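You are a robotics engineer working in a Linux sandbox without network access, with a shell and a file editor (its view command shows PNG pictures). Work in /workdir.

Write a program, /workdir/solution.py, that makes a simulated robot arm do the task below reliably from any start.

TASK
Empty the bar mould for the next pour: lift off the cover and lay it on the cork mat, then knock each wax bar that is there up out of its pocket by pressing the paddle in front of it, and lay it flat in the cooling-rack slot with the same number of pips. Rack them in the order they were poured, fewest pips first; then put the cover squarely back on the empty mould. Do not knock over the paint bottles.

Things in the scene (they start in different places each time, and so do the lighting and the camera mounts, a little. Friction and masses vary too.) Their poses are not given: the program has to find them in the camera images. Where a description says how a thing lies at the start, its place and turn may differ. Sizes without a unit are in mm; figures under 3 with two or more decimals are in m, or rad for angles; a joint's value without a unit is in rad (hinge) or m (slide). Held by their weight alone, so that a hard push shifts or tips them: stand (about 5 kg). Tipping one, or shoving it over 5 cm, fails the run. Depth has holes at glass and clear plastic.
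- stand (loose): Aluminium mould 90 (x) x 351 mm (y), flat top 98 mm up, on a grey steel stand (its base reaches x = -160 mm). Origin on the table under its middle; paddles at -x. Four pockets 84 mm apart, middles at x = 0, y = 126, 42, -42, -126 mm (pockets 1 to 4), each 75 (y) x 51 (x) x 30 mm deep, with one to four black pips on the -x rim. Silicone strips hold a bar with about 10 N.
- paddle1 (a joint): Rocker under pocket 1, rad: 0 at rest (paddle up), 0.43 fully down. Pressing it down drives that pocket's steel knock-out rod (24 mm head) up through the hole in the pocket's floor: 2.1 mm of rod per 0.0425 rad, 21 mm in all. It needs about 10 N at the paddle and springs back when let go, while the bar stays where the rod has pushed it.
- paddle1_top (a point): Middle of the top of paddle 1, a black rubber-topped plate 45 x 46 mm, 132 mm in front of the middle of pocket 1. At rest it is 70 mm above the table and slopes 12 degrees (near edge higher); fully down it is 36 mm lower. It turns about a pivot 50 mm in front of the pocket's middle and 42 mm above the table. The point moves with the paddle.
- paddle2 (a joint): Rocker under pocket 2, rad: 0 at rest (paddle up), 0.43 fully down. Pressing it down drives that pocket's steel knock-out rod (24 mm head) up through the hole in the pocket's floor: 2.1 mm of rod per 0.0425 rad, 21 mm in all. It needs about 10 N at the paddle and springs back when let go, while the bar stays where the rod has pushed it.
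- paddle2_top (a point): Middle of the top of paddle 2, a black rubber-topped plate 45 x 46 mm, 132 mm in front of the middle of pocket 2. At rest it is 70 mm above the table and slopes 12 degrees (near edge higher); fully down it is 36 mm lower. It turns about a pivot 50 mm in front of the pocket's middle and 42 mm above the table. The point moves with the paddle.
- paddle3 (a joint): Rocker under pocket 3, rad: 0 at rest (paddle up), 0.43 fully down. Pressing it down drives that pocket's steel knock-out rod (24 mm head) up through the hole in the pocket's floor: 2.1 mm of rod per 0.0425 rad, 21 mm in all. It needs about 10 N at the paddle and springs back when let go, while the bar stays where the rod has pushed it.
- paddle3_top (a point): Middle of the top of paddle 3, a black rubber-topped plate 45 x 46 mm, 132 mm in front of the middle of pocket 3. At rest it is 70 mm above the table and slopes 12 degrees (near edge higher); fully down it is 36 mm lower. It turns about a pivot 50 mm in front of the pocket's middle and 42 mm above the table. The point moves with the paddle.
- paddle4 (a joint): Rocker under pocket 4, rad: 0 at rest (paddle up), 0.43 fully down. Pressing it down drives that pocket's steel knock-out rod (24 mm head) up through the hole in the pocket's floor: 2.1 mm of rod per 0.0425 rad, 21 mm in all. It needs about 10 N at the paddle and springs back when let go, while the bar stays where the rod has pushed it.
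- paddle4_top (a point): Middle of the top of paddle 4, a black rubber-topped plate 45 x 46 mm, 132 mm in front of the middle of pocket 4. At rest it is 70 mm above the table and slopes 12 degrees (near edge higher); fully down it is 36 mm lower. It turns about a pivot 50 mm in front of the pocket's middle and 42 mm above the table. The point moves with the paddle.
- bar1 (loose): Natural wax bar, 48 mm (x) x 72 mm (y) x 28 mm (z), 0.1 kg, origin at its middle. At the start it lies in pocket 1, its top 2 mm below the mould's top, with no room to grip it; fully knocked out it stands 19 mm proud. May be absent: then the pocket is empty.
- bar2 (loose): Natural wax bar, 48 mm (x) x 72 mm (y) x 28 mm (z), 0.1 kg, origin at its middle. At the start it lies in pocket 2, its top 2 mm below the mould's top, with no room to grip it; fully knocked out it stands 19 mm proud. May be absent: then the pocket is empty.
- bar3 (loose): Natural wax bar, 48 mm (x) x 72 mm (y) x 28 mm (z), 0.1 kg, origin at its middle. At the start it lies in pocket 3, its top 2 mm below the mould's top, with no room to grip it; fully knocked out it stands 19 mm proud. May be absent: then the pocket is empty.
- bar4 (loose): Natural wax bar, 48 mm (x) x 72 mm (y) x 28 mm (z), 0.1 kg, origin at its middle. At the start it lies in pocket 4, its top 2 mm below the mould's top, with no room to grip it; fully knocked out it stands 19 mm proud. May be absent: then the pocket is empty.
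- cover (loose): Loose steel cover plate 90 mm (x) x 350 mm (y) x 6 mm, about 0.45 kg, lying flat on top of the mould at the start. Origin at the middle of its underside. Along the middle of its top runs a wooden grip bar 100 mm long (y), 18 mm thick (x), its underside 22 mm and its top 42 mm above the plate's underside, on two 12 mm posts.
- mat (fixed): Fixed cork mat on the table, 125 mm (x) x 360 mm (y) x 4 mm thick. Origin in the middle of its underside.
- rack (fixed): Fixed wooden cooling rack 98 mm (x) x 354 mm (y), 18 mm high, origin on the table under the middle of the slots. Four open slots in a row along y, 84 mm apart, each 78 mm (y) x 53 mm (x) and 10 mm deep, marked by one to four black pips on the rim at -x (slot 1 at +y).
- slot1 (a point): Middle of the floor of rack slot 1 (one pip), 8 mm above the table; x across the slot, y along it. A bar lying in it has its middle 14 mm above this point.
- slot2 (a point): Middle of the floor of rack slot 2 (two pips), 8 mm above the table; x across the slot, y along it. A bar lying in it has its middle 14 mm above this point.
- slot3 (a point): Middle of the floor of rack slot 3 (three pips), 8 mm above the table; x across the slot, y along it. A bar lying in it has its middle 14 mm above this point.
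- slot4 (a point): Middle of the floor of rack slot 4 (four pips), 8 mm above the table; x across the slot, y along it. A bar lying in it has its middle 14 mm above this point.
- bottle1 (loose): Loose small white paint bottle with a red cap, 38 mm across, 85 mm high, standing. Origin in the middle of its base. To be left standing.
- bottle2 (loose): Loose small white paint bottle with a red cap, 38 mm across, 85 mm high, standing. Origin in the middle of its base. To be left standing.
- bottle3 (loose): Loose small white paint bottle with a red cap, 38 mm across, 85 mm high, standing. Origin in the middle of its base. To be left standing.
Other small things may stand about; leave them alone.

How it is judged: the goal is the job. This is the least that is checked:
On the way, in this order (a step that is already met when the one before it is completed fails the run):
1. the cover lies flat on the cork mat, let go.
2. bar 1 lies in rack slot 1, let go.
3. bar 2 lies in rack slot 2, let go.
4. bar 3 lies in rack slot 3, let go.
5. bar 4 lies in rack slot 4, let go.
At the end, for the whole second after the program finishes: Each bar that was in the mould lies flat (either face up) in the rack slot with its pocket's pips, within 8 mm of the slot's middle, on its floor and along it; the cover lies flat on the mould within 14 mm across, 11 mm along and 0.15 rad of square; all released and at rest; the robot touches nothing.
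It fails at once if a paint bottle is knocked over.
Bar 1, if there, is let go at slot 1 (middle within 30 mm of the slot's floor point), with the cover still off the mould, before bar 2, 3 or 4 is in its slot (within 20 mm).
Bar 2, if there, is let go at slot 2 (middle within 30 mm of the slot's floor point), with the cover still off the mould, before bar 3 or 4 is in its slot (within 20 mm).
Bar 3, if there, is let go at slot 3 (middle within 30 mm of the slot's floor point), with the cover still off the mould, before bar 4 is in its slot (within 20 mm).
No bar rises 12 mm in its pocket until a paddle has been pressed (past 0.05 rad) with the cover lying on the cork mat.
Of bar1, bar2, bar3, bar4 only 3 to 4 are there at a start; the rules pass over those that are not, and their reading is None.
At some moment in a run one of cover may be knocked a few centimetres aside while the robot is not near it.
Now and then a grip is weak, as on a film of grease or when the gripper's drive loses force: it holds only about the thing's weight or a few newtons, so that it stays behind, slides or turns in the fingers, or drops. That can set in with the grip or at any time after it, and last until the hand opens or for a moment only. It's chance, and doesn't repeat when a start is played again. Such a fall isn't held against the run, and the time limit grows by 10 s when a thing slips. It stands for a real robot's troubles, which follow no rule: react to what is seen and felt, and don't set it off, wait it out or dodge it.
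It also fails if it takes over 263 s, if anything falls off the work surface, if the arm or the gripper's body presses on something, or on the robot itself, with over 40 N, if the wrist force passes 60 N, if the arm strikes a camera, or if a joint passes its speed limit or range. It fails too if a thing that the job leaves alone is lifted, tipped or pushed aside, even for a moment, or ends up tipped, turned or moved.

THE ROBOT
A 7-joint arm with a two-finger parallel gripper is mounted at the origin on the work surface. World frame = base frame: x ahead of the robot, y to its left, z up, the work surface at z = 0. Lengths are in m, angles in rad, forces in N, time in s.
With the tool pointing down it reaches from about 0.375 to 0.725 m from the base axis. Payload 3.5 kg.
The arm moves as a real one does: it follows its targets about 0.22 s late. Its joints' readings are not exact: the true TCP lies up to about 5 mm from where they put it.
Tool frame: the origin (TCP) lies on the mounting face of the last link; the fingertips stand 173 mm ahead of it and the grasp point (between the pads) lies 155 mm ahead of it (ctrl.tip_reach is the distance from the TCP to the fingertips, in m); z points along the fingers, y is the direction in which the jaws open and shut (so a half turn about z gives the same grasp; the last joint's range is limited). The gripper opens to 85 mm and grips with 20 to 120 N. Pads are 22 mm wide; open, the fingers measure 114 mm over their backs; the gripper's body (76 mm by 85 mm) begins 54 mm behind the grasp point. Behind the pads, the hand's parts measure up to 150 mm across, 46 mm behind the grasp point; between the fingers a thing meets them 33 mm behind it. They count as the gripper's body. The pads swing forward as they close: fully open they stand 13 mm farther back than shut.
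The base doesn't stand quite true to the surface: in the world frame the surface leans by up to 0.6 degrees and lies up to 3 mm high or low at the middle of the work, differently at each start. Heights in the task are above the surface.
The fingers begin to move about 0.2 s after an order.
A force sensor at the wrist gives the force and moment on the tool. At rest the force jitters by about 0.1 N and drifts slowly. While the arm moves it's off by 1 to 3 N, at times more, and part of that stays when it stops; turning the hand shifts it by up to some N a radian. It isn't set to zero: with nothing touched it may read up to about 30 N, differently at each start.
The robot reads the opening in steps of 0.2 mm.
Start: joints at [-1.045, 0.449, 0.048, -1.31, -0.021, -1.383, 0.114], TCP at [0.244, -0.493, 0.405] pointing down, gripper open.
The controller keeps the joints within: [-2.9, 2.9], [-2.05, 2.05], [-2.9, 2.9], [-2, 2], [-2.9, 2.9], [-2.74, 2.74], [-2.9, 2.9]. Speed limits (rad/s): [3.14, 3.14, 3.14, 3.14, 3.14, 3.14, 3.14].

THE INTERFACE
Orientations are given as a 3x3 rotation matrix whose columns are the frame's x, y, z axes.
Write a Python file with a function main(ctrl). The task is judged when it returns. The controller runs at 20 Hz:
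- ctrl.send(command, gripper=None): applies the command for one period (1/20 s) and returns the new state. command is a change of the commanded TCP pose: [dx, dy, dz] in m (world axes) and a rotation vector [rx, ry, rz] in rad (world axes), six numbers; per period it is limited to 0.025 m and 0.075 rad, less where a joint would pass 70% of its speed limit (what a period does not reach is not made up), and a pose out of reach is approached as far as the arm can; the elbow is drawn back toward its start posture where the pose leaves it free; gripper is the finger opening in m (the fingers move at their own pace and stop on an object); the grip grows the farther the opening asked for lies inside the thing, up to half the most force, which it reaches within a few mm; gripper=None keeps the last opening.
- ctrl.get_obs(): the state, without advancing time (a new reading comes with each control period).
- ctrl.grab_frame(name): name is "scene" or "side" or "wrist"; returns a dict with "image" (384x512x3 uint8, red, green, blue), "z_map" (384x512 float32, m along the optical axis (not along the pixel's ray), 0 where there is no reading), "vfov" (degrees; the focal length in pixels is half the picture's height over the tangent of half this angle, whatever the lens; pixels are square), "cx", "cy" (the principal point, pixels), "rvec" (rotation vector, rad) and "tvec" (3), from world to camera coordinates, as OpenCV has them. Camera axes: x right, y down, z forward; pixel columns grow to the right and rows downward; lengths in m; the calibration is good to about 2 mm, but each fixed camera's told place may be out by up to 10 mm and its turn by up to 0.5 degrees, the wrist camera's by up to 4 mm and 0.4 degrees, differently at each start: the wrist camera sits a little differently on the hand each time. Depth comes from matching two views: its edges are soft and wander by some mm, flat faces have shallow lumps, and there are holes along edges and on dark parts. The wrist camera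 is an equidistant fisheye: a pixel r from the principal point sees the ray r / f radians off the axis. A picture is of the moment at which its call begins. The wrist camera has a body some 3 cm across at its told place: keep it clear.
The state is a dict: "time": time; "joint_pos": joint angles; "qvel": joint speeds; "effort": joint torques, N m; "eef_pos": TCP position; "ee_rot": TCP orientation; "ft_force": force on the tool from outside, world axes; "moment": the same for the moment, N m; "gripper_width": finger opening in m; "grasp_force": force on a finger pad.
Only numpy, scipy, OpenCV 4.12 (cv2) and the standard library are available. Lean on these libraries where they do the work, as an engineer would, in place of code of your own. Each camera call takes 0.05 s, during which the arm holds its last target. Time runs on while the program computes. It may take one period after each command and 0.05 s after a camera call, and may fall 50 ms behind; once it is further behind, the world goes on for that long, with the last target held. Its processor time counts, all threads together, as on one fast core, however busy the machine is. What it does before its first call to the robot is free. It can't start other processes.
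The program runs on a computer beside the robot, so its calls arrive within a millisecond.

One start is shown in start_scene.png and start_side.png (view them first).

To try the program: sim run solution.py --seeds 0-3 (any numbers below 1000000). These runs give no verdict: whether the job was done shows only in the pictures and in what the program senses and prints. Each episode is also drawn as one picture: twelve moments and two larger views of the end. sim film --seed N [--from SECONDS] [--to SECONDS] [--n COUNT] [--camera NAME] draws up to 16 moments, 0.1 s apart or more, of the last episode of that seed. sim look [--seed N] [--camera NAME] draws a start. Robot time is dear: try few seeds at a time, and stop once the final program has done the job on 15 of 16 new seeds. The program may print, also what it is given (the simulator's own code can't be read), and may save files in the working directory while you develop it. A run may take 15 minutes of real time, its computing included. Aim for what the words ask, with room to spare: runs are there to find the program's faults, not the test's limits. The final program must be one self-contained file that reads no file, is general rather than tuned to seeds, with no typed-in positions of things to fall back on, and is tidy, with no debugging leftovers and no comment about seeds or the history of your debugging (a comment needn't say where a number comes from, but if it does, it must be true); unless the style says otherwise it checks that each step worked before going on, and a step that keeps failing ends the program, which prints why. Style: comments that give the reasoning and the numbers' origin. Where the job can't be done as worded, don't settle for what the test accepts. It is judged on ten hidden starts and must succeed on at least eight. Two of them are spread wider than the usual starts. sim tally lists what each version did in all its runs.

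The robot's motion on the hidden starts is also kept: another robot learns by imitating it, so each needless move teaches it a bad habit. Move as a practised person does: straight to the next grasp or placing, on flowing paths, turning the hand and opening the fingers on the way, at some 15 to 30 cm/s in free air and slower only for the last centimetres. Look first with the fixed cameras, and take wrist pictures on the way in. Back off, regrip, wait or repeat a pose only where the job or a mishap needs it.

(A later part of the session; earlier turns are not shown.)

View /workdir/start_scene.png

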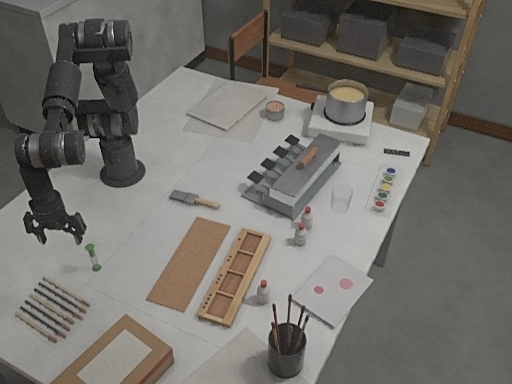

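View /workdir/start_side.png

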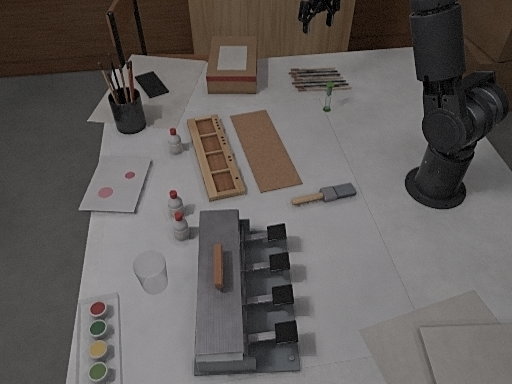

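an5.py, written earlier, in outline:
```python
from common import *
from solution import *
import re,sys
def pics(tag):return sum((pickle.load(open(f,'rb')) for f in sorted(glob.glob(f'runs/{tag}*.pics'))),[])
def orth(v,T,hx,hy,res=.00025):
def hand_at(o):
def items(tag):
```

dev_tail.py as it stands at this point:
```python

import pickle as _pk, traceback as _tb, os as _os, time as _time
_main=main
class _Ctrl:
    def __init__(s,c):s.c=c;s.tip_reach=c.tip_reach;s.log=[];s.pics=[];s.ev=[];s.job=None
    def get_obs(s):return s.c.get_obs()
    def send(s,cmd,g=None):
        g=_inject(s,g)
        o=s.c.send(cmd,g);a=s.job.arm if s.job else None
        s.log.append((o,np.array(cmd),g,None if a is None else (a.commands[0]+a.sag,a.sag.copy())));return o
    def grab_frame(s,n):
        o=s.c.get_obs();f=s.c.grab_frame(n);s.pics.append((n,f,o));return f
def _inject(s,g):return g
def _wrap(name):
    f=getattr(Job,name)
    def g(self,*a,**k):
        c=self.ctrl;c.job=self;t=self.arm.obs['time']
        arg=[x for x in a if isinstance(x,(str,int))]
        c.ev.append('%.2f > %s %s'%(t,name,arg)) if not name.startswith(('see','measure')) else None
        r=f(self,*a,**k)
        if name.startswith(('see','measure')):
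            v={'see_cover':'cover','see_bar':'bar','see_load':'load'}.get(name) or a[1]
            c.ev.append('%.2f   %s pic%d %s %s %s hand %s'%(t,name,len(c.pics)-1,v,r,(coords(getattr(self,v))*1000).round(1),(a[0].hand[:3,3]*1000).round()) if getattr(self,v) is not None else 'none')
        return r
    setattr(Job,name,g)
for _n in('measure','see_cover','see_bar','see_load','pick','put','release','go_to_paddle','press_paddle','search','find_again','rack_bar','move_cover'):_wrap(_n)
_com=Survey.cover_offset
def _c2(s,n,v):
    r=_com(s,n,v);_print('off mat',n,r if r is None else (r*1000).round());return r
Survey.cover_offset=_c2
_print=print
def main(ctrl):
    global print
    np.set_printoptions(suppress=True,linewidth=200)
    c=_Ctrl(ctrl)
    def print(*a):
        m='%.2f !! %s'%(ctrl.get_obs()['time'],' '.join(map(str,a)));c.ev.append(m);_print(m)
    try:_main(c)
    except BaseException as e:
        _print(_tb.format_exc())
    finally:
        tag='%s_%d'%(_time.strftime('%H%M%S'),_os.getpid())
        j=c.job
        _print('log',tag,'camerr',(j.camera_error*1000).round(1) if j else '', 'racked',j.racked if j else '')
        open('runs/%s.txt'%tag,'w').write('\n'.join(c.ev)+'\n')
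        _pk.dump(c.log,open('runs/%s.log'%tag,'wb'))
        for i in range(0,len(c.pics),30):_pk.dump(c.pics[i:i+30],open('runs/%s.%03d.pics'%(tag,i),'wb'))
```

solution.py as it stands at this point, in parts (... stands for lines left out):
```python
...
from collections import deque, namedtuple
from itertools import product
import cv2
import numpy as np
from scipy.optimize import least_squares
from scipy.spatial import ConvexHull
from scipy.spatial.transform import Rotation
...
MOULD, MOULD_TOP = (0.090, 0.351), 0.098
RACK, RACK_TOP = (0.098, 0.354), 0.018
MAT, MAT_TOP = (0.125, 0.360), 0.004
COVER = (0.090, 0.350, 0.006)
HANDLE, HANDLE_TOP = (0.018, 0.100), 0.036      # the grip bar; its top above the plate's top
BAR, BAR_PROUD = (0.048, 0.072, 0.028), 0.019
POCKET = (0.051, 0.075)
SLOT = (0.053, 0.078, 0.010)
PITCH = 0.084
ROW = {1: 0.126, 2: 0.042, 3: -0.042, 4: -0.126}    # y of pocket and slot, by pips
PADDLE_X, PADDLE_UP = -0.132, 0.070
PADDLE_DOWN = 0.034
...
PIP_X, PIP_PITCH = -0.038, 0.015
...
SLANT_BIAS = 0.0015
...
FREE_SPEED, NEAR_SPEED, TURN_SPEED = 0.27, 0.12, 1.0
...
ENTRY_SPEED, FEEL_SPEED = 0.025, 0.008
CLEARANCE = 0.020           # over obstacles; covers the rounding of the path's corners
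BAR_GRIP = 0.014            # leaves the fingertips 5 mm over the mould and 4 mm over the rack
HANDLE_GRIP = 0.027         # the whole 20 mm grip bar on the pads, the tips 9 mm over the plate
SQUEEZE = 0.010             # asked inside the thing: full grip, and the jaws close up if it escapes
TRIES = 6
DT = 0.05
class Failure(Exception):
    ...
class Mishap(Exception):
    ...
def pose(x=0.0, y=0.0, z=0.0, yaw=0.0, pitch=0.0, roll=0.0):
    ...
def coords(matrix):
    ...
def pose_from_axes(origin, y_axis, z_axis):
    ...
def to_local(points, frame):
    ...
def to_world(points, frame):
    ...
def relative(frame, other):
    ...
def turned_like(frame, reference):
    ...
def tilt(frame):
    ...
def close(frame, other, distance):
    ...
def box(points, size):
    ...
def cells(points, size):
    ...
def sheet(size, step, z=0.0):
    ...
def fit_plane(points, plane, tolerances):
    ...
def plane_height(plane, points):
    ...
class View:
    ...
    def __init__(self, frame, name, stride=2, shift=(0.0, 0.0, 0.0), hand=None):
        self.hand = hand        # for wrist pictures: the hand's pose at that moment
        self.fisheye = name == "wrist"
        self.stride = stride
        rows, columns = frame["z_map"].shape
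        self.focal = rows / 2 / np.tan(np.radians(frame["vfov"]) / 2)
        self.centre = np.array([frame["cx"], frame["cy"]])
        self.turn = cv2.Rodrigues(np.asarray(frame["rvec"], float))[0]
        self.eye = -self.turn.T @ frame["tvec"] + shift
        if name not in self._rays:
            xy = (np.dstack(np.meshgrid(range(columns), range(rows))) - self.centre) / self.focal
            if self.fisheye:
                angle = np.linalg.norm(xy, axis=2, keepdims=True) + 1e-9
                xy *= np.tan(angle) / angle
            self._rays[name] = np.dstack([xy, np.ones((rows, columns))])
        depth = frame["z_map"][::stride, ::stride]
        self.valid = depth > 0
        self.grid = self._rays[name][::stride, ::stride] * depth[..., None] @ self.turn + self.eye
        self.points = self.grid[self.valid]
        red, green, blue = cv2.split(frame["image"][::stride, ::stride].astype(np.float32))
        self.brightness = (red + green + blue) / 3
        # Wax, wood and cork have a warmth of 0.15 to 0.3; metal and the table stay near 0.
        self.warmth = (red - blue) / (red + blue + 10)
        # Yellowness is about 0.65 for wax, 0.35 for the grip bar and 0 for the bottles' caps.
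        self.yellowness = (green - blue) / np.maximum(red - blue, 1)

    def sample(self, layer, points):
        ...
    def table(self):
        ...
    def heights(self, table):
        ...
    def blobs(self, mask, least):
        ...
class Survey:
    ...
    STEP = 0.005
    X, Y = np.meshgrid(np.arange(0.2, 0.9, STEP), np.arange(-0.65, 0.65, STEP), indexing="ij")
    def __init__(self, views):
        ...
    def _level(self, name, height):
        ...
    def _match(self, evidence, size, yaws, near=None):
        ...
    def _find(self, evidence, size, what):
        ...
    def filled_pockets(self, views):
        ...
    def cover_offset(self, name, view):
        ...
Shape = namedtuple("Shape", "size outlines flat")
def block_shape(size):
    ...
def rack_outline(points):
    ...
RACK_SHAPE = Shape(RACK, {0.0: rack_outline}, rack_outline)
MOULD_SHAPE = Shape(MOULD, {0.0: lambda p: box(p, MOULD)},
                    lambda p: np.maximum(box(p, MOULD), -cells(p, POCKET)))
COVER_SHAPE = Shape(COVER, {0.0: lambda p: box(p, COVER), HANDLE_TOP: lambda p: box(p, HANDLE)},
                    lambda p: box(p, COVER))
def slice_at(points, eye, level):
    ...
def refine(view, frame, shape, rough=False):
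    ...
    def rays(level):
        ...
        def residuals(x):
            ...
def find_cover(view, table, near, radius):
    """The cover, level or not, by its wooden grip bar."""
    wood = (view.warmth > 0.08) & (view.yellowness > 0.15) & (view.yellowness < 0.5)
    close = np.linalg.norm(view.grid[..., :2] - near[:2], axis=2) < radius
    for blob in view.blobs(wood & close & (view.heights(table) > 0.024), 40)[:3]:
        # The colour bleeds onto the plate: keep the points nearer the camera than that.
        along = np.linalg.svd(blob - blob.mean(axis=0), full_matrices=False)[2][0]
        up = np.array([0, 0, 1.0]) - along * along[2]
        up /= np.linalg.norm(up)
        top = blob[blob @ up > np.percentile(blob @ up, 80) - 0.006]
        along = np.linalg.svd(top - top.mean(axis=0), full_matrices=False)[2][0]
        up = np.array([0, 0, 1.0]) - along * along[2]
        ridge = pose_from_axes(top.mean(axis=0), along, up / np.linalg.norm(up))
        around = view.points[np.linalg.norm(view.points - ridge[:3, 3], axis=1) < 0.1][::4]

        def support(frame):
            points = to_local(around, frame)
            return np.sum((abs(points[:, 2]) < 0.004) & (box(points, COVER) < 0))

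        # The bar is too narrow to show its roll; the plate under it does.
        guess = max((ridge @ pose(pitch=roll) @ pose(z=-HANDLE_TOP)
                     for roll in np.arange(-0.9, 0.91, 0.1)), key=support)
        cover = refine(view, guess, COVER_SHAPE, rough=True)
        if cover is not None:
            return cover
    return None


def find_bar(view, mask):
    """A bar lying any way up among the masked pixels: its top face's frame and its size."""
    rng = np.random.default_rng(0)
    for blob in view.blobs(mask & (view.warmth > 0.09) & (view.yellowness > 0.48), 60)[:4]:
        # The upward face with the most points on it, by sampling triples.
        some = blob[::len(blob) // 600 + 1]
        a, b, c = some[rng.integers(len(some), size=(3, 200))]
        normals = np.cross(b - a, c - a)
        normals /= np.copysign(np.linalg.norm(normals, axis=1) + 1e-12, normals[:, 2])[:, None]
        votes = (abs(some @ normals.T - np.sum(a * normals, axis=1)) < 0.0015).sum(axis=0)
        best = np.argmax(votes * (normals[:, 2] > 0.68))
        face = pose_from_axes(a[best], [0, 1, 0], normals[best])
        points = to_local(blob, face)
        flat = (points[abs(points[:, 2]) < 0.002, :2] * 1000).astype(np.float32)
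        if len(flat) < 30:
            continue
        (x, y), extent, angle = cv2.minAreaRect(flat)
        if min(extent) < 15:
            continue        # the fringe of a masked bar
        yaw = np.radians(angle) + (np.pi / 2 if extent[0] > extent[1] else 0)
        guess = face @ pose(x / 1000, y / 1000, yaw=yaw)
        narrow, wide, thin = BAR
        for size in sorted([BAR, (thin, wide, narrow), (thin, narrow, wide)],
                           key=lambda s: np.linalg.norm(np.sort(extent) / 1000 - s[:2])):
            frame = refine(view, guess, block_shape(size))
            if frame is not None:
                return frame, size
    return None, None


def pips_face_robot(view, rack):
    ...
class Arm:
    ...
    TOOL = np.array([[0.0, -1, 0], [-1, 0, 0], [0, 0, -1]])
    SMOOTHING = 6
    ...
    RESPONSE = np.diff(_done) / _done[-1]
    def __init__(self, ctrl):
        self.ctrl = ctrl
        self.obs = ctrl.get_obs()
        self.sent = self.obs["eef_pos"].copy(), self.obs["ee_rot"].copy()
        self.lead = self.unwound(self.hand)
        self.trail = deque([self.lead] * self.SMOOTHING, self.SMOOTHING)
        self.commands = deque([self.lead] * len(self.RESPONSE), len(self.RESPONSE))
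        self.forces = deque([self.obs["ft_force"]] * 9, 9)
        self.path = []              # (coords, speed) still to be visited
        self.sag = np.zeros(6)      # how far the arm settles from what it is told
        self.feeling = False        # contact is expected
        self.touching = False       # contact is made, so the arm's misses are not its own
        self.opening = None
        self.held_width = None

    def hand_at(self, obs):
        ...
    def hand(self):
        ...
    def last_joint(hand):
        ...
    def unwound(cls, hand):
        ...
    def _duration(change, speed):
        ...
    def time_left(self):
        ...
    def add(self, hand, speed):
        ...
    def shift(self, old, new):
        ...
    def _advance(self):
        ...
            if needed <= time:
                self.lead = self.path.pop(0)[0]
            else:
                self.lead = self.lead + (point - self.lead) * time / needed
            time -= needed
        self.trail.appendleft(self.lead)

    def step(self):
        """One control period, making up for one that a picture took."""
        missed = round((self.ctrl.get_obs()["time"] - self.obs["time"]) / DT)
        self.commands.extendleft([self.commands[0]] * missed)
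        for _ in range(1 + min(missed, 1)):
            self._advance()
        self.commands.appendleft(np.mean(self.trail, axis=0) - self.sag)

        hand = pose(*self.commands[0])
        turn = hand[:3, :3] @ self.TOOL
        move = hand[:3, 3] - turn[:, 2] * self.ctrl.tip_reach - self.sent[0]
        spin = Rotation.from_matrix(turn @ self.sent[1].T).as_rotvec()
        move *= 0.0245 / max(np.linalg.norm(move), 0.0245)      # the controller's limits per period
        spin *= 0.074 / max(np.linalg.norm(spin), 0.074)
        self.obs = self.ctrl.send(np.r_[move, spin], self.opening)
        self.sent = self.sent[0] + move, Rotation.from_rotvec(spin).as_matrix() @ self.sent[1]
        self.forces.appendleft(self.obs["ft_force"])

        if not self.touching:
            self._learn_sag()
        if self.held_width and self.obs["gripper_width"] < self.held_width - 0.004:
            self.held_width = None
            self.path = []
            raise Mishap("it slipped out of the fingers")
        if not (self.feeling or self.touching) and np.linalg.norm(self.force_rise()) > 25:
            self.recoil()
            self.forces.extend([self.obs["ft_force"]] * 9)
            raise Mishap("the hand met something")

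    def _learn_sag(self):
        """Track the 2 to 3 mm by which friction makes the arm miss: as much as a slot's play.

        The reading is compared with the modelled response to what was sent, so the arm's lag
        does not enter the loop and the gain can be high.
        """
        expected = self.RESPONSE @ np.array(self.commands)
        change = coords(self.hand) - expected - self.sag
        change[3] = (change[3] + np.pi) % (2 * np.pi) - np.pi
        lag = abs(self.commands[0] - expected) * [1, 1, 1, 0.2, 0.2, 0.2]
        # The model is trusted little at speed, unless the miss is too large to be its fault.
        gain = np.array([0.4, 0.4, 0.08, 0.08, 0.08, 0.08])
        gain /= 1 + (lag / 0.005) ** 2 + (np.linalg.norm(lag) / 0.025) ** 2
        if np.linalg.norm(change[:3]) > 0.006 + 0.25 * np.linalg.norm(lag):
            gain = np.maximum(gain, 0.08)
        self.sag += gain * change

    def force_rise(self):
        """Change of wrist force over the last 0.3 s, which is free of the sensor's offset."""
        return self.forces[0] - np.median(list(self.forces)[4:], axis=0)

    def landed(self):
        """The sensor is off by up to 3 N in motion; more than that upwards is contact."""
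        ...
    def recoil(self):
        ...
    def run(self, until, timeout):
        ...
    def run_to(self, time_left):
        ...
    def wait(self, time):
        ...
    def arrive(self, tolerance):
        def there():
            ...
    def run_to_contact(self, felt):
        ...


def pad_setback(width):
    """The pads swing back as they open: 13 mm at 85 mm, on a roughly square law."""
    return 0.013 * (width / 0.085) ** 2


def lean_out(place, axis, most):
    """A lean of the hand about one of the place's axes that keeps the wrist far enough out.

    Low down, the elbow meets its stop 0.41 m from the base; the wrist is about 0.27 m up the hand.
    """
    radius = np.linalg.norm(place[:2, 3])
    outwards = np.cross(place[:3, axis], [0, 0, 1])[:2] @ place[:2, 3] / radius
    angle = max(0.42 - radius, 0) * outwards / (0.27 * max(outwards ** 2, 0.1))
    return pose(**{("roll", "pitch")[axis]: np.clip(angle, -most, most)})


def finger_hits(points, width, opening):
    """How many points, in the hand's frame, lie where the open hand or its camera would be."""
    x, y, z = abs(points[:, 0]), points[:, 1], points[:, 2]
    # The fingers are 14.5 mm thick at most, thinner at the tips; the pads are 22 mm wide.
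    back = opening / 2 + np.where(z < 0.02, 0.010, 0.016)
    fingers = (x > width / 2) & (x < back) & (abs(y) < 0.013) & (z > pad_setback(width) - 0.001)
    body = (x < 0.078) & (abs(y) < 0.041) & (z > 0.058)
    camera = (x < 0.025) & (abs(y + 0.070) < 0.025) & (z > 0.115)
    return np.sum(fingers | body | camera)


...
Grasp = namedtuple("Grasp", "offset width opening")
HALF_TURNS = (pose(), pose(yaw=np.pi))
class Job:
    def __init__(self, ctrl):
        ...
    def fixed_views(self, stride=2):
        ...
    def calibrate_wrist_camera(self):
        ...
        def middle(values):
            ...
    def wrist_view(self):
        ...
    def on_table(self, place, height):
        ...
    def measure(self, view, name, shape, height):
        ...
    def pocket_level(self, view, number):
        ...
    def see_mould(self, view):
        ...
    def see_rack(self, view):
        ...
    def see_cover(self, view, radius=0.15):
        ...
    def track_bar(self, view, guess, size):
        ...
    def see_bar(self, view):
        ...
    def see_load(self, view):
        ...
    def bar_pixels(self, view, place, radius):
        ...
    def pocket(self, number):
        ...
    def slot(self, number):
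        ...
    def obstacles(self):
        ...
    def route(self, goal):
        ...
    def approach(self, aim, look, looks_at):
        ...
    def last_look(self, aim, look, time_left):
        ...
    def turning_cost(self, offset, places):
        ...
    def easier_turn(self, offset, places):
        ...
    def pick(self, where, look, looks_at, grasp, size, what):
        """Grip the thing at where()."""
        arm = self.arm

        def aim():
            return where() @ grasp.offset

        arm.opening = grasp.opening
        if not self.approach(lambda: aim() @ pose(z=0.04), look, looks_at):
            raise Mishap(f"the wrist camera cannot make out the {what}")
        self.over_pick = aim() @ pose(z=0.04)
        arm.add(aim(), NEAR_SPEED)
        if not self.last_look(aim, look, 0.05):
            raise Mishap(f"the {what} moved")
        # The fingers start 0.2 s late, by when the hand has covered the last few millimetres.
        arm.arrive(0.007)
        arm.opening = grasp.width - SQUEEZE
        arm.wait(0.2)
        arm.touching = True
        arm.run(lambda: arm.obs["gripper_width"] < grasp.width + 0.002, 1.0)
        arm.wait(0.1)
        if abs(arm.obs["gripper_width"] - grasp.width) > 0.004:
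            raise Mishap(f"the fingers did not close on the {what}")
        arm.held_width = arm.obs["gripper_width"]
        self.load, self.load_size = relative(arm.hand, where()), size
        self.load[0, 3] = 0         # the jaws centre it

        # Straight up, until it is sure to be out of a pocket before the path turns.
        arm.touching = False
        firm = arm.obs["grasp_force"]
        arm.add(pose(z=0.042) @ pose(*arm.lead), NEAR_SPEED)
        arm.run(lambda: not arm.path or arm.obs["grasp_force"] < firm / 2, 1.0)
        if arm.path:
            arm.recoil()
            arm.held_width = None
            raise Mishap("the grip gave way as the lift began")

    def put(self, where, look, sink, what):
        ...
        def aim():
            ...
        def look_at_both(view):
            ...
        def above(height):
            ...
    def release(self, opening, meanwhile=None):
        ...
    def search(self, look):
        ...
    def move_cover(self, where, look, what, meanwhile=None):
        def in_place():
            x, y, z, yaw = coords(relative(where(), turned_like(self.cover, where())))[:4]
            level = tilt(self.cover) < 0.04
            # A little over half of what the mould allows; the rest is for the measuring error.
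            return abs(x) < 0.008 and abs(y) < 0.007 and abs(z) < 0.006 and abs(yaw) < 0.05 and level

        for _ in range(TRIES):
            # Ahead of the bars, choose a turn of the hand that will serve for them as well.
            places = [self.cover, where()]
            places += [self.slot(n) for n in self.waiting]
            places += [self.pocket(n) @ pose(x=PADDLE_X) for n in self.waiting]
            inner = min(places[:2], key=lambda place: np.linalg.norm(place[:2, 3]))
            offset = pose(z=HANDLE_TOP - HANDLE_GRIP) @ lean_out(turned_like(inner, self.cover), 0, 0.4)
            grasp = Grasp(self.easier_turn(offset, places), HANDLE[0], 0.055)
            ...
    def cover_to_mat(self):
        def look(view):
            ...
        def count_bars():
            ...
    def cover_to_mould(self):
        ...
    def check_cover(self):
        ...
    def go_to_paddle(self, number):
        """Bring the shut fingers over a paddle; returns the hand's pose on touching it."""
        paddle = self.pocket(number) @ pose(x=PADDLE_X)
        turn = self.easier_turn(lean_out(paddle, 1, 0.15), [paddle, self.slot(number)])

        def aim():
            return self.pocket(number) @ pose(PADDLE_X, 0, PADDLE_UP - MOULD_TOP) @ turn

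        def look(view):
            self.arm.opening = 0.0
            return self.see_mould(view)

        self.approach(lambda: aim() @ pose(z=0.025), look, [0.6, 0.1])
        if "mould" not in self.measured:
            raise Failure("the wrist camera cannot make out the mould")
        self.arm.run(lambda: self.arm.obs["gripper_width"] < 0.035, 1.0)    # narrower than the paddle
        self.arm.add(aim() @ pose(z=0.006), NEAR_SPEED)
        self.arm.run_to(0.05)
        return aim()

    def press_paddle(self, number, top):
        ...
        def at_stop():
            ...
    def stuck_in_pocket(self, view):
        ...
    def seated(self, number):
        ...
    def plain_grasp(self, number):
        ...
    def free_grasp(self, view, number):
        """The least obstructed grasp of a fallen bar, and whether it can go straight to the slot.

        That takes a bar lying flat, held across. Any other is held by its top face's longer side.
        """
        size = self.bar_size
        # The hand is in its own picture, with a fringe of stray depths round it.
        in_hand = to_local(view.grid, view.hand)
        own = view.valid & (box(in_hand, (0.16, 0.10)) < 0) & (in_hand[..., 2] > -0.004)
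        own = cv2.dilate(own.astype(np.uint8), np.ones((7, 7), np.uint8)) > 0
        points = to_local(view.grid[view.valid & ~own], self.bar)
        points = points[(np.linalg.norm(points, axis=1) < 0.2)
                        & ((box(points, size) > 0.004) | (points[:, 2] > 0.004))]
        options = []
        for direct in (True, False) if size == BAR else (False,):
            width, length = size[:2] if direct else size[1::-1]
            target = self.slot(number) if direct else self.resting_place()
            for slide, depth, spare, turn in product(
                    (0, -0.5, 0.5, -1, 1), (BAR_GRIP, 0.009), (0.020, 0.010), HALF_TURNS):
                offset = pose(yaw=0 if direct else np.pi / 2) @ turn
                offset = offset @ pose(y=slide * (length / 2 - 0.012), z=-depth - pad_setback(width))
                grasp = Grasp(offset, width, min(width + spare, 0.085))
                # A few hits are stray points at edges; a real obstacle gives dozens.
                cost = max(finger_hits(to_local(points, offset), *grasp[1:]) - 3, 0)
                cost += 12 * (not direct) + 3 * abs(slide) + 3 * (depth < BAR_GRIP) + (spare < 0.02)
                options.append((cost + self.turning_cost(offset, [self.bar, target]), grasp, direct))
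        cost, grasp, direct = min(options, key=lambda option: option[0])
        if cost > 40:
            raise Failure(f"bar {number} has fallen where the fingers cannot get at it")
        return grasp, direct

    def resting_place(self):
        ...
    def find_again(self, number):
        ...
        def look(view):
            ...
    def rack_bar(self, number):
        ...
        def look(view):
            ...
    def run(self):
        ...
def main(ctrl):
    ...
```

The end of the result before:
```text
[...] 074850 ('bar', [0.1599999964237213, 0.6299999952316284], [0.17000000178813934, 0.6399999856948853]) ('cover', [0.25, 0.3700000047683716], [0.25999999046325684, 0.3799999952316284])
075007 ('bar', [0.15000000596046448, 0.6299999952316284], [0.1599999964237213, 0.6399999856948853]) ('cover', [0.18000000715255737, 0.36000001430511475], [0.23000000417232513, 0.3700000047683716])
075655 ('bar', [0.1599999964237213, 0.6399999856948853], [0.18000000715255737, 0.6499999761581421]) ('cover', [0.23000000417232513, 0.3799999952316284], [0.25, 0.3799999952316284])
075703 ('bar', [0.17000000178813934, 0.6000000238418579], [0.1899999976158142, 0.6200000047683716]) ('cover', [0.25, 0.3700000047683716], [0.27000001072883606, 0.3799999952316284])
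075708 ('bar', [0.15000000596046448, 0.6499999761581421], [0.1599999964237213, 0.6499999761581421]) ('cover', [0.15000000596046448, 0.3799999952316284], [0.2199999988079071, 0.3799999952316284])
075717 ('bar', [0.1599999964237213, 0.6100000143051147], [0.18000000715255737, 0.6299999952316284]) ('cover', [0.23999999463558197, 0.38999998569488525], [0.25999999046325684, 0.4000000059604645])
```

```bash
cd /workdir; python3 - <<'E'
from an5 import *
log=pickle.load(open(glob.glob('runs/075007*.log')[0],'rb'))
for l in log:
    o=l[0]
    if any(abs(o['time']-t)<.03 for t in(56.8,57.5,61.2,61.9)):print(o['time'],o['joint_pos'],coords(hand_at(o)),np.hypot(*hand_at(o)[:2,3]),l[3][1])
L=[l[0] for t in('074324','075007','074235') for l in pickle.load(open(glob.glob(f'runs/{t}*.log')[0],'rb'))]
q=np.array([o['joint_pos'] for o in L]);p=np.array([o['eef_pos'] for o in L]);z=np.array([o['ee_rot'][:,2] for o in L])
for l0 in(0,.05,.1,.15,.2):
    r=least_squares(lambda x:np.linalg.norm(p-x[0]*z-[0,0,x[1]],axis=1)**2-x[2]-x[3]*np.cos(q[:,3])-x[4]*np.sin(q[:,3]),[l0,.2,.3,.3,0],loss='cauchy',f_scale=.002);print(r.x,np.percentile(abs(r.fun),[50,90,99]))
print(q.min(0),q.max(0))
E
sim film --seed 9 --from 49 --to 55 --n 12 --camera scene
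```

```text
56.8083 [-0.9201  0.4929  0.0231 -1.9388  0.2784 -0.8522  0.5043] [ 0.2553 -0.2937  0.0115 -0.0419 -0.0887  0.2351] 0.3892041044764725 [-0.0036 -0.0173  0.0171  0.1326  0.2206 -0.0613]
57.5083 [-0.8866  0.4161  0.0054 -1.9119  0.2629 -0.9498  0.5624] [ 0.2603 -0.2902  0.0521 -0.0507 -0.0814  0.2321] 0.3898715880749284 [-0.0046 -0.0159  0.0164  0.1446  0.214  -0.0639]
61.2083 [-0.5045  0.4741 -0.0073 -1.9276  0.4146 -0.8989  0.8847] [ 0.3624 -0.1443  0.027  -0.1146 -0.0208  0.3364] 0.3900409930198903 [-0.0045 -0.0133  0.017   0.1585  0.2032 -0.0616]
61.9083 [-0.4857  0.3991 -0.0241 -1.8921  0.3873 -1.002   0.9445] [ 0.3641 -0.1446  0.0691 -0.1202 -0.0163  0.3341] 0.3917653211407032 [-0.0053 -0.013   0.0168  0.1676  0.1979 -0.0598]
[0.1309 0.2389 0.3187 0.3198 0.0083] [0.003  0.0205 0.0895]
[0.1309 0.2389 0.3188 0.3198 0.0084] [0.003  0.0205 0.0895]
[0.1309 0.2389 0.3187 0.3198 0.0083] [0.003  0.0205 0.0895]
[0.1309 0.2389 0.3187 0.3198 0.0083] [0.003  0.0205 0.0895]
[0.1309 0.2389 0.3187 0.3198 0.0083] [0.003  0.0205 0.0895]
[-1.0466  0.1472 -1.6595 -2.0014 -1.7009 -2.3821 -2.3606] [ 1.1543  1.305   1.6555 -0.2683  1.6309 -0.4856  2.7154]
picture: /workdir/pics/part_1_9.png
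```

View /workdir/pics/part_1_9.png

```bash
cd /workdir; python3 - <<'E'
from an5 import *
for t,a,b in(('074324',49,55),('075007',6.5,13)):
  log=pickle.load(open(glob.glob(f'runs/{t}*.log')[0],'rb'))
  for l in log[::7]:
    o=l[0]
    if a<o['time']<b:print('%.1f'%o['time'],o['joint_pos'].round(2),coords(hand_at(o)).round(2),'%.2f'%np.hypot(*hand_at(o)[:2,3]),l[3][1].round(3))
E
```

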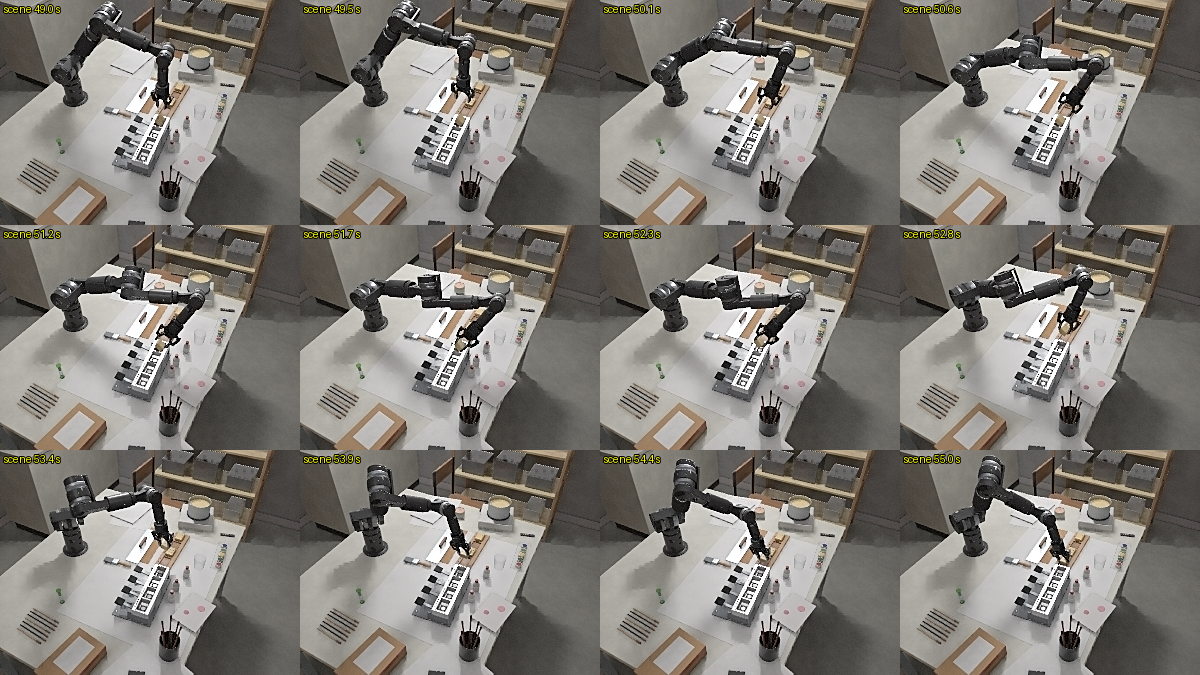

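```text
49.2 [ 0.14  0.64  0.09 -1.25 -0.06 -1.26  1.78] [ 0.6   0.06  0.14  0.02  0.   -0.  ] 0.61 [0.001 0.001 0.001 0.002 0.001 0.003]
49.6 [ 0.12  0.62  0.1  -1.16 -0.06 -1.36  1.77] [ 0.61  0.05  0.19  0.01  0.   -0.  ] 0.61 [-0.001  0.002  0.001  0.002  0.002  0.003]
49.9 [ 0.12  0.74  0.12 -0.97 -0.14 -1.56  1.79] [ 0.62  0.04  0.19  0.    0.1  -0.08] 0.62 [-0.001  0.001  0.001  0.001  0.002  0.002]
50.3 [ 0.12  1.1   0.34 -0.37 -0.51 -2.06  1.71] [ 0.65  0.    0.18 -0.    0.33 -0.27] 0.65 [0.001 0.001 0.001 0.003 0.002 0.002]
50.7 [ 0.06  1.16  0.59 -0.38 -0.76 -2.13  1.7 ] [ 0.64 -0.02  0.15 -0.01  0.42 -0.31] 0.64 [-0.001  0.009  0.004  0.022 -0.044  0.033]
51.1 [ 0.05  1.2   0.54 -0.38 -0.76 -2.13  1.66] [ 0.63 -0.03  0.13 -0.    0.47 -0.34] 0.63 [-0.006  0.017  0.006  0.033 -0.081  0.061]
51.4 [ 0.03  1.26  0.85 -0.27 -1.11 -2.23  1.6 ] [ 0.63 -0.04  0.12 -0.    0.5  -0.35] 0.63 [-0.007  0.023  0.007  0.043 -0.099  0.075]
51.8 [-0.06  1.29  1.31 -0.33 -1.54 -2.32  1.61] [ 0.63 -0.05  0.12 -0.02  0.52 -0.37] 0.63 [-0.009  0.023  0.007  0.047 -0.108  0.083]
52.1 [-0.08  1.3   1.43 -0.34 -1.66 -2.34  1.6 ] [ 0.63 -0.04  0.12 -0.02  0.52 -0.37] 0.63 [-0.012  0.021  0.006  0.048 -0.116  0.089]
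52.5 [-0.14  1.26  1.5  -0.48 -1.61 -2.38  1.72] [ 0.63 -0.03  0.15 -0.01  0.49 -0.36] 0.63 [-0.017  0.022  0.006  0.05  -0.119  0.092]
52.8 [-0.41  1.08  1.58 -1.06 -1.14 -2.14  2.27] [ 0.63  0.03  0.17 -0.02  0.25 -0.22] 0.63 [-0.016  0.022  0.006  0.051 -0.119  0.093]
53.2 [-0.65  0.86  1.64 -1.58 -0.92 -1.63  2.59] [ 0.6   0.11  0.17 -0.04 -0.05 -0.03] 0.61 [-0.014  0.022  0.007  0.048 -0.12   0.092]
53.6 [-0.8   0.7   1.6  -1.93 -0.95 -1.15  2.71] [ 0.59  0.12  0.13 -0.04 -0.27  0.06] 0.60 [-0.012  0.021  0.012  0.031 -0.129  0.084]
54.0 [-0.69  0.63  1.35 -1.99 -0.94 -0.91  2.68] [ 0.59  0.12  0.08 -0.02 -0.28  0.07] 0.60 [-0.014  0.02   0.015  0.017 -0.131  0.078]
54.4 [-0.56  0.61  1.12 -1.99 -0.9  -0.76  2.62] [ 0.59  0.12  0.05 -0.   -0.27  0.08] 0.60 [-0.016  0.022  0.018  0.006 -0.133  0.074]
54.7 [-0.47  0.6   0.99 -1.97 -0.86 -0.69  2.56] [ 0.59  0.12  0.04  0.   -0.27  0.08] 0.60 [-0.018  0.022  0.019  0.    -0.133  0.071]
6.6 [-0.02  0.26 -0.03 -1.69  0.01 -1.18  1.63] [ 0.45 -0.07  0.19 -0.12 -0.    0.01] 0.45 [-0.003 -0.001  0.001 -0.003  0.002  0.001]
7.0 [ 0.09  0.3   0.02 -1.63 -0.   -1.2   1.78] [ 0.48 -0.    0.19 -0.1  -0.01  0.  ] 0.48 [-0.002 -0.001  0.001 -0.004  0.001  0.001]
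7.4 [ 0.12  0.28  0.   -1.69  0.02 -1.1   1.86] [ 0.48  0.01  0.18 -0.17 -0.06  0.03] 0.48 [-0.002 -0.001  0.001 -0.004  0.     0.002]
7.8 [ 0.37  0.16 -0.23 -1.96  0.06 -0.73  2.04] [ 0.46  0.02  0.16 -0.39 -0.26  0.15] 0.46 [-0.002 -0.001  0.001 -0.004  0.     0.001]
8.2 [ 0.98  0.39 -0.9  -2.    0.53 -0.55  1.81] [ 0.44  0.03  0.13 -0.51 -0.33  0.22] 0.44 [-0.003  0.002  0.001 -0.002  0.003 -0.001]
8.6 [ 0.96  0.57 -0.99 -2.    0.95 -0.5   1.46] [ 0.46  0.02  0.1  -0.55 -0.39  0.24] 0.46 [-0.002  0.004  0.001  0.028  0.035 -0.022]
8.9 [ 0.98  0.73 -1.1  -2.    1.27 -0.56  1.21] [ 0.46  0.02  0.08 -0.59 -0.42  0.25] 0.46 [ 0.001  0.003  0.001  0.067  0.074 -0.052]
9.3 [ 1.03  1.01 -1.35 -2.    1.58 -0.84  1.04] [ 0.46  0.02  0.08 -0.6  -0.45  0.25] 0.46 [ 0.     0.003  0.001  0.072  0.08  -0.056]
9.6 [ 1.05  1.07 -1.42 -2.    1.63 -0.89  1.04] [ 0.47  0.02  0.09 -0.61 -0.47  0.27] 0.47 [ 0.003  0.001 -0.     0.106  0.113 -0.083]
10.0 [ 1.12  1.06 -1.52 -1.99  1.56 -0.92  1.13] [ 0.47  0.02  0.13 -0.63 -0.5   0.28] 0.47 [ 0.005  0.002 -0.     0.125  0.129 -0.097]
10.3 [ 1.15  1.01 -1.65 -1.92  1.42 -1.02  1.23] [ 0.46  0.02  0.19 -0.63 -0.5   0.28] 0.46 [ 0.007  0.003 -0.     0.138  0.138 -0.107]
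10.7 [ 0.91  0.82 -1.59 -1.81  1.2  -1.19  1.1 ] [ 0.43 -0.05  0.22 -0.52 -0.35  0.25] 0.44 [ 0.007  0.003 -0.     0.14   0.14  -0.11 ]
11.0 [ 0.47  0.66 -1.32 -1.61  0.89 -1.38  0.95] [ 0.39 -0.14  0.22 -0.36 -0.14  0.19] 0.42 [ 0.006  0.003  0.     0.141  0.141 -0.11 ]
11.4 [ 0.09  0.69 -1.02 -1.47  0.63 -1.45  0.77] [ 0.35 -0.23  0.19 -0.18  0.07  0.11] 0.42 [ 0.005  0.001  0.002  0.14   0.148 -0.104]
11.8 [-0.05  0.77 -0.87 -1.47  0.48 -1.33  0.67] [ 0.33 -0.29  0.13 -0.06  0.18  0.04] 0.44 [ 0.001 -0.006  0.012  0.127  0.179 -0.077]
12.2 [-0.08  0.79 -0.74 -1.59  0.46 -1.11  0.68] [ 0.33 -0.29  0.06 -0.06  0.17  0.01] 0.44 [-0.001 -0.013  0.017  0.116  0.196 -0.062]
12.6 [-0.1   0.77 -0.66 -1.65  0.41 -1.02  0.73] [ 0.33 -0.29  0.04 -0.04  0.16 -0.  ] 0.44 [-0.004 -0.017  0.02   0.108  0.212 -0.051]
13.0 [-0.12  0.73 -0.6  -1.68  0.36 -0.98  0.77] [ 0.33 -0.29  0.04 -0.04  0.15 -0.02] 0.44 [-0.005 -0.018  0.022  0.102  0.223 -0.044]
```

```bash
cd /workdir; python3 - <<'E'
s=open('solution.py').read()
def rep(a,b):
    global s
    assert s.count(a)==1,a
    s=s.replace(a,b)
rep('''        self.sent = self.obs["eef_pos"].copy(), self.obs["ee_rot"].copy()
''','')
rep('''        self.commands = deque([self.lead] * len(self.RESPONSE), len(self.RESPONSE))
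''','''        self.targets = np.tile(self.lead, (len(self.RESPONSE), 1))     # the controller's, newest first
''')
rep('''        self.sag = np.zeros(6)      # how far the arm settles from what it is told
''','')
a=s.index('        self.commands.extendleft');b=s.index('        self.forces.appendleft')
s=s[:a]+'''        for _ in range(1 + min(missed, 1)):
            self._advance()
        old = self.targets[0]
        change = np.mean(self.trail, axis=0) - old
        # Just inside the controller's limits per period; the rest follows in the next.
        command = self._command(old, old + change)
        change /= max(1, np.linalg.norm(command[:3]) / 0.0245, np.linalg.norm(command[3:]) / 0.074)
        self.obs = self.ctrl.send(self._command(old, old + change), self.opening)
        self.targets = np.vstack([old + change] + [old] * missed + [self.targets])[:len(self.RESPONSE)]
'''+s[b:]
rep('''    def step(self):''','''    def _command(self, old, new):
        """The change of TCP pose that takes the hand from one set of coordinates to another."""
        old, new = (pose(*numbers) @ pose(z=self.ctrl.tip_reach) for numbers in (old, new))
        spin = Rotation.from_matrix(new[:3, :3] @ old[:3, :3].T).as_rotvec()
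        return np.r_[new[:3, 3] - old[:3, 3], spin]

    def step(self):''')
rep("self._learn_sag()","self._correct_targets()")
a=s.index('    def _learn_sag');b=s.index('    def force_rise')
s=s[:a]+'''    def _correct_targets(self):
        """Revise where the arm is really heading, so that the next command makes up the miss.

        Friction makes it miss by 2 to 3 mm, as much as a slot's play, and at the edge of its reach
        it drops part of a command. The reading is compared with the modelled response to past
        targets, so the arm's lag does not enter the loop and the gain can be high.
        """
        expected = self.RESPONSE @ self.targets
        miss = coords(self.hand) - expected
        miss[3] = (miss[3] + np.pi) % (2 * np.pi) - np.pi
        lag = abs(self.targets[0] - expected) * [1, 1, 1, 0.2, 0.2, 0.2]    # angles as a 0.2 m lever
        # The model is trusted little at speed, unless the miss is too large to be its fault.
        gain = np.array([0.4, 0.4, 0.08, 0.08, 0.08, 0.08])
        gain /= 1 + (lag / 0.005) ** 2 + (np.linalg.norm(lag) / 0.025) ** 2
        if np.linalg.norm(miss[:3]) > 0.006 + 0.25 * np.linalg.norm(lag):
            gain = np.maximum(gain, 0.08)
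        self.targets += gain * miss

'''+s[b:]
a=s.index('def lean_out');b=s.index('def finger_hits')
s=s[:a]+'''def lean_into_reach(hands, most_pitch):
    """The least lean, in the hand's frame, that keeps the wrist within reach at these hand poses.

    Usually none. The wrist is about 0.3 m up the hand; in logged moves the elbow met its stop with
    the wrist 0.41 m from the base, and was nearly straight at 0.75 m. Roll, about the jaws' axis,
    leaves the pads flat on the thing; pitch does not, so it costs more and counts at the first
    pose only: the jaws pull the thing straight.
    """
    pitch, roll = (a.ravel() for a in np.meshgrid(np.linspace(-most_pitch, most_pitch, 13),
                                                  np.linspace(-0.4, 0.4, 33)))
    cost = 3 * abs(pitch) + abs(roll)
    for i, hand in enumerate(hands):
        lean = Rotation.from_euler("YX", np.c_[pitch * (i == 0), roll])
        radius = np.linalg.norm(to_world(lean.apply([0, 0, 0.3]), hand)[:, :2], axis=1)
        cost += 100 * abs(radius - np.clip(radius, 0.42, 0.74))
    best = np.argmin(cost)
    return pose(pitch=pitch[best], roll=roll[best])


'''+s[b:]
rep('''            inner = min(places[:2], key=lambda place: np.linalg.norm(place[:2, 3]))
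            offset = pose(z=HANDLE_TOP - HANDLE_GRIP) @ lean_out(turned_like(inner, self.cover), 0, 0.4)
''','''            lean = lean_into_reach([self.cover, turned_like(where(), self.cover)], 0.3)
            offset = pose(z=HANDLE_TOP - HANDLE_GRIP) @ lean
''')
rep("lean_out(paddle, 1, 0.15)","lean_into_reach([paddle], 0.15)")
rep('''        return grasp, direct
''','''        hands = [self.bar @ grasp.offset]
        hands += [turned_like(self.slot(number), self.bar) @ grasp.offset] if direct else []
        return grasp._replace(offset=grasp.offset @ lean_into_reach(hands, 0.3)), direct
''')
rep('''        self.load, self.load_size = relative(arm.hand, where()), size
        self.load[0, 3] = 0         # the jaws centre it
''','''        # The jaws centre the thing and pull it straight.
        _, y, z, yaw, pitch, roll = coords(relative(arm.hand, where()))
        along = round(yaw / (np.pi / 2))
        kept = pose(pitch=pitch) if along % 2 else pose(roll=roll)
        self.load, self.load_size = pose(0, y, z, along * np.pi / 2) @ kept, size
''')
rep("wood = (view.warmth > 0.08) &","wood = (view.warmth > 0.07) &")
rep("(view.warmth > 0.09) & (view.yellowness > 0.48)","(view.warmth > 0.07) & (view.yellowness > 0.48)")
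rep("# Wax, wood and cork have a warmth of 0.15 to 0.3; metal and the table stay near 0.","# Wax, wood and cork have a warmth of 0.1 (in glare) to 0.3; metal and table stay near 0.")
rep("about 0.65 for wax, 0.35 for the grip bar and 0 for","about 0.63 for wax, 0.38 for the grip bar and near 0 for")
open('solution.py','w').write(s)
s=open('dev_tail.py').read()
rep("(a.commands[0]+a.sag,a.sag.copy())","(np.mean(a.trail,axis=0),np.zeros(6))")
open('dev_tail.py','w').write(s)
E
cat > inj2.py <<'E'

_fp=Survey.filled_pockets
def _fp2(s,v):
    r=_fp(s,v);print('true count',r);return [1,2,3,4] if len(r)==3 else [1,2,4]
Survey.filled_pockets=_fp2
_pp=Job.press_paddle;_n=[0]
def _pp2(s,n,top):
    global PADDLE_DOWN
    _n[0]+=1;PADDLE_DOWN={1:.052,3:.066}.get(_n[0],.034);print('press',n,PADDLE_DOWN);return _pp(s,n,top)
Job.press_paddle=_pp2
E
(cat solution.py dev_tail.py inj2.py inj.py; echo "_COVER=False;_WHEN=(.6,2.2)") > dev_drop.py; sim run dev_drop.py --seeds 1,2,9,16
```

```text
seed 1: ran (67.73 s, 0.48 s of it while the program computed)
  peaks (forces smoothed over 0.04 s; joint_speed as a share of its limit): {'wrist_N': 17.85, 'joint_speed': 0.32}
  printed:
    6.86 !! true count [1, 2, 4]
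    off mat side [-1. -0.]
    8.61 !! press 1 0.052
    10.11 !! bar 1: it is not far enough out of the pocket
    11.86 !! press 1 0.034
    15.91 !! INJECT [596.  31. 140.]
    16.46 !! bar 1: it slipped out of the fingers
    32.41 !! press 2 0.066
    33.81 !! bar 2: it is not far enough out of the pocket
    35.61 !! press 2 0.034
    40.26 !! INJECT [589. 109. 136.]
    40.81 !! bar 2: it slipped out of the fingers
    48.71 !! press 4 0.034
    53.36 !! INJECT [601. -69. 141.]
    53.91 !! bar 4: it slipped out of the fingers
    off mat side [-33. -42.]
    66.21 !! done: the bars are racked and the cover is back on the mould
    log 080533_8085 camerr [-0.8 -2.8 -0.6] racked {1, 2, 4}
seed 2: ran (83.58 s, 0.43 s of it while the program computed)
  peaks (forces smoothed over 0.04 s; joint_speed as a share of its limit): {'wrist_N': 17.08, 'joint_speed': 0.44}
  printed:
    7.92 !! true count [1, 2, 3, 4]
    off mat scene [-2.  5.]
    10.82 !! press 1 0.052
    12.27 !! bar 1: it is not far enough out of the pocket
    14.02 !! press 1 0.034
    18.62 !! INJECT [631. 133. 137.]
    19.22 !! bar 1: it slipped out of the fingers
    35.62 !! press 2 0.066
    37.07 !! bar 2: it is not far enough out of the pocket
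    38.82 !! press 2 0.034
    42.77 !! INJECT [610. 221. 141.]
    43.32 !! bar 2: it slipped out of the fingers
    51.27 !! press 3 0.034
    56.37 !! INJECT [ 607. -147.  107.]
    56.97 !! bar 3: it slipped out of the fingers
    64.62 !! press 4 0.034
    69.27 !! INJECT [ 590. -112.  117.]
    69.87 !! bar 4: it slipped out of the fingers
    off mat scene None
    82.12 !! done: the bars are racked and the cover is back on the mould
    log 080814_8087 camerr [-2.5  0.3  0.9] racked {1, 2, 3, 4}
seed 9: ran (50.99 s, 0.34 s of it while the program computed)
  peaks (forces smoothed over 0.04 s; joint_speed as a share of its limit): {'wrist_N': 31.32, 'joint_speed': 0.59}
  printed:
    6.90 !! true count [1, 3, 4]
    off mat side [ 2. -4.]
    8.60 !! press 1 0.052
    10.30 !! bar 1: it is not far enough out of the pocket
    12.05 !! press 1 0.034
    15.20 !! bar 1: the grip gave way as the lift began
    18.30 !! INJECT [623.  75. 137.]
    18.85 !! bar 1: it slipped out of the fingers
    27.35 !! press 3 0.066
    28.90 !! bar 3: it is not far enough out of the pocket
    30.65 !! press 3 0.034
    35.85 !! INJECT [597. 167.  99.]
    36.40 !! bar 3: it slipped out of the fingers
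    39.50 !! press 4 0.034
    44.05 !! INJECT [631. -94. 138.]
    44.65 !! bar 4: it slipped out of the fingers
    48.15 !! bar 4: the hand met something
    49.60 !! stopped: bar 4 has fallen where the fingers cannot get at it
    log 080537_8090 camerr [ 0.7  1.3 -1.4] racked {1, 3}
seed 16: ran (79.97 s, 0.42 s of it while the program computed)
  peaks (forces smoothed over 0.04 s; joint_speed as a share of its limit): {'wrist_N': 26.84, 'joint_speed': 0.51}
  printed:
    6.74 !! true count [1, 2, 3, 4]
    off mat side [ 1. -5.]
    8.39 !! press 1 0.052
    9.84 !! bar 1: it is not far enough out of the pocket
    11.59 !! press 1 0.034
    15.54 !! INJECT [602.  -9. 140.]
    16.09 !! bar 1: it slipped out of the fingers
    25.14 !! press 2 0.066
    26.54 !! bar 2: it is not far enough out of the pocket
    28.29 !! press 2 0.034
    32.84 !! INJECT [589.  49. 133.]
    33.39 !! bar 2: it slipped out of the fingers
    41.39 !! press 3 0.034
    45.29 !! INJECT [ 595. -198.  141.]
    45.79 !! bar 3: it slipped out of the fingers
    52.19 !! touched 12 mm too high on the rack; aiming again
    53.34 !! touched 10 mm too high on the rack; aiming again
    57.04 !! press 4 0.034
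    61.09 !! INJECT [ 590. -260.  145.]
    61.59 !! bar 4: it slipped out of the fingers
    off mat side [ 2. -3.]
    69.99 !! cover: the grip gave way as the lift began
    72.29 !! cover: the grip gave way as the lift began
    78.49 !! done: the bars are racked and the cover is back on the mould
    log 080609_8089 camerr [-1.5 -1.  -2.1] racked {1, 2, 3, 4}
seed 1 drawn, picture: /workdir/pics/film_80_1.png
seed 2 drawn, picture: /workdir/pics/film_80_2.png
seed 9 drawn, picture: /workdir/pics/film_80_9.png
seed 16 drawn, picture: /workdir/pics/film_80_16.png
4 run
```

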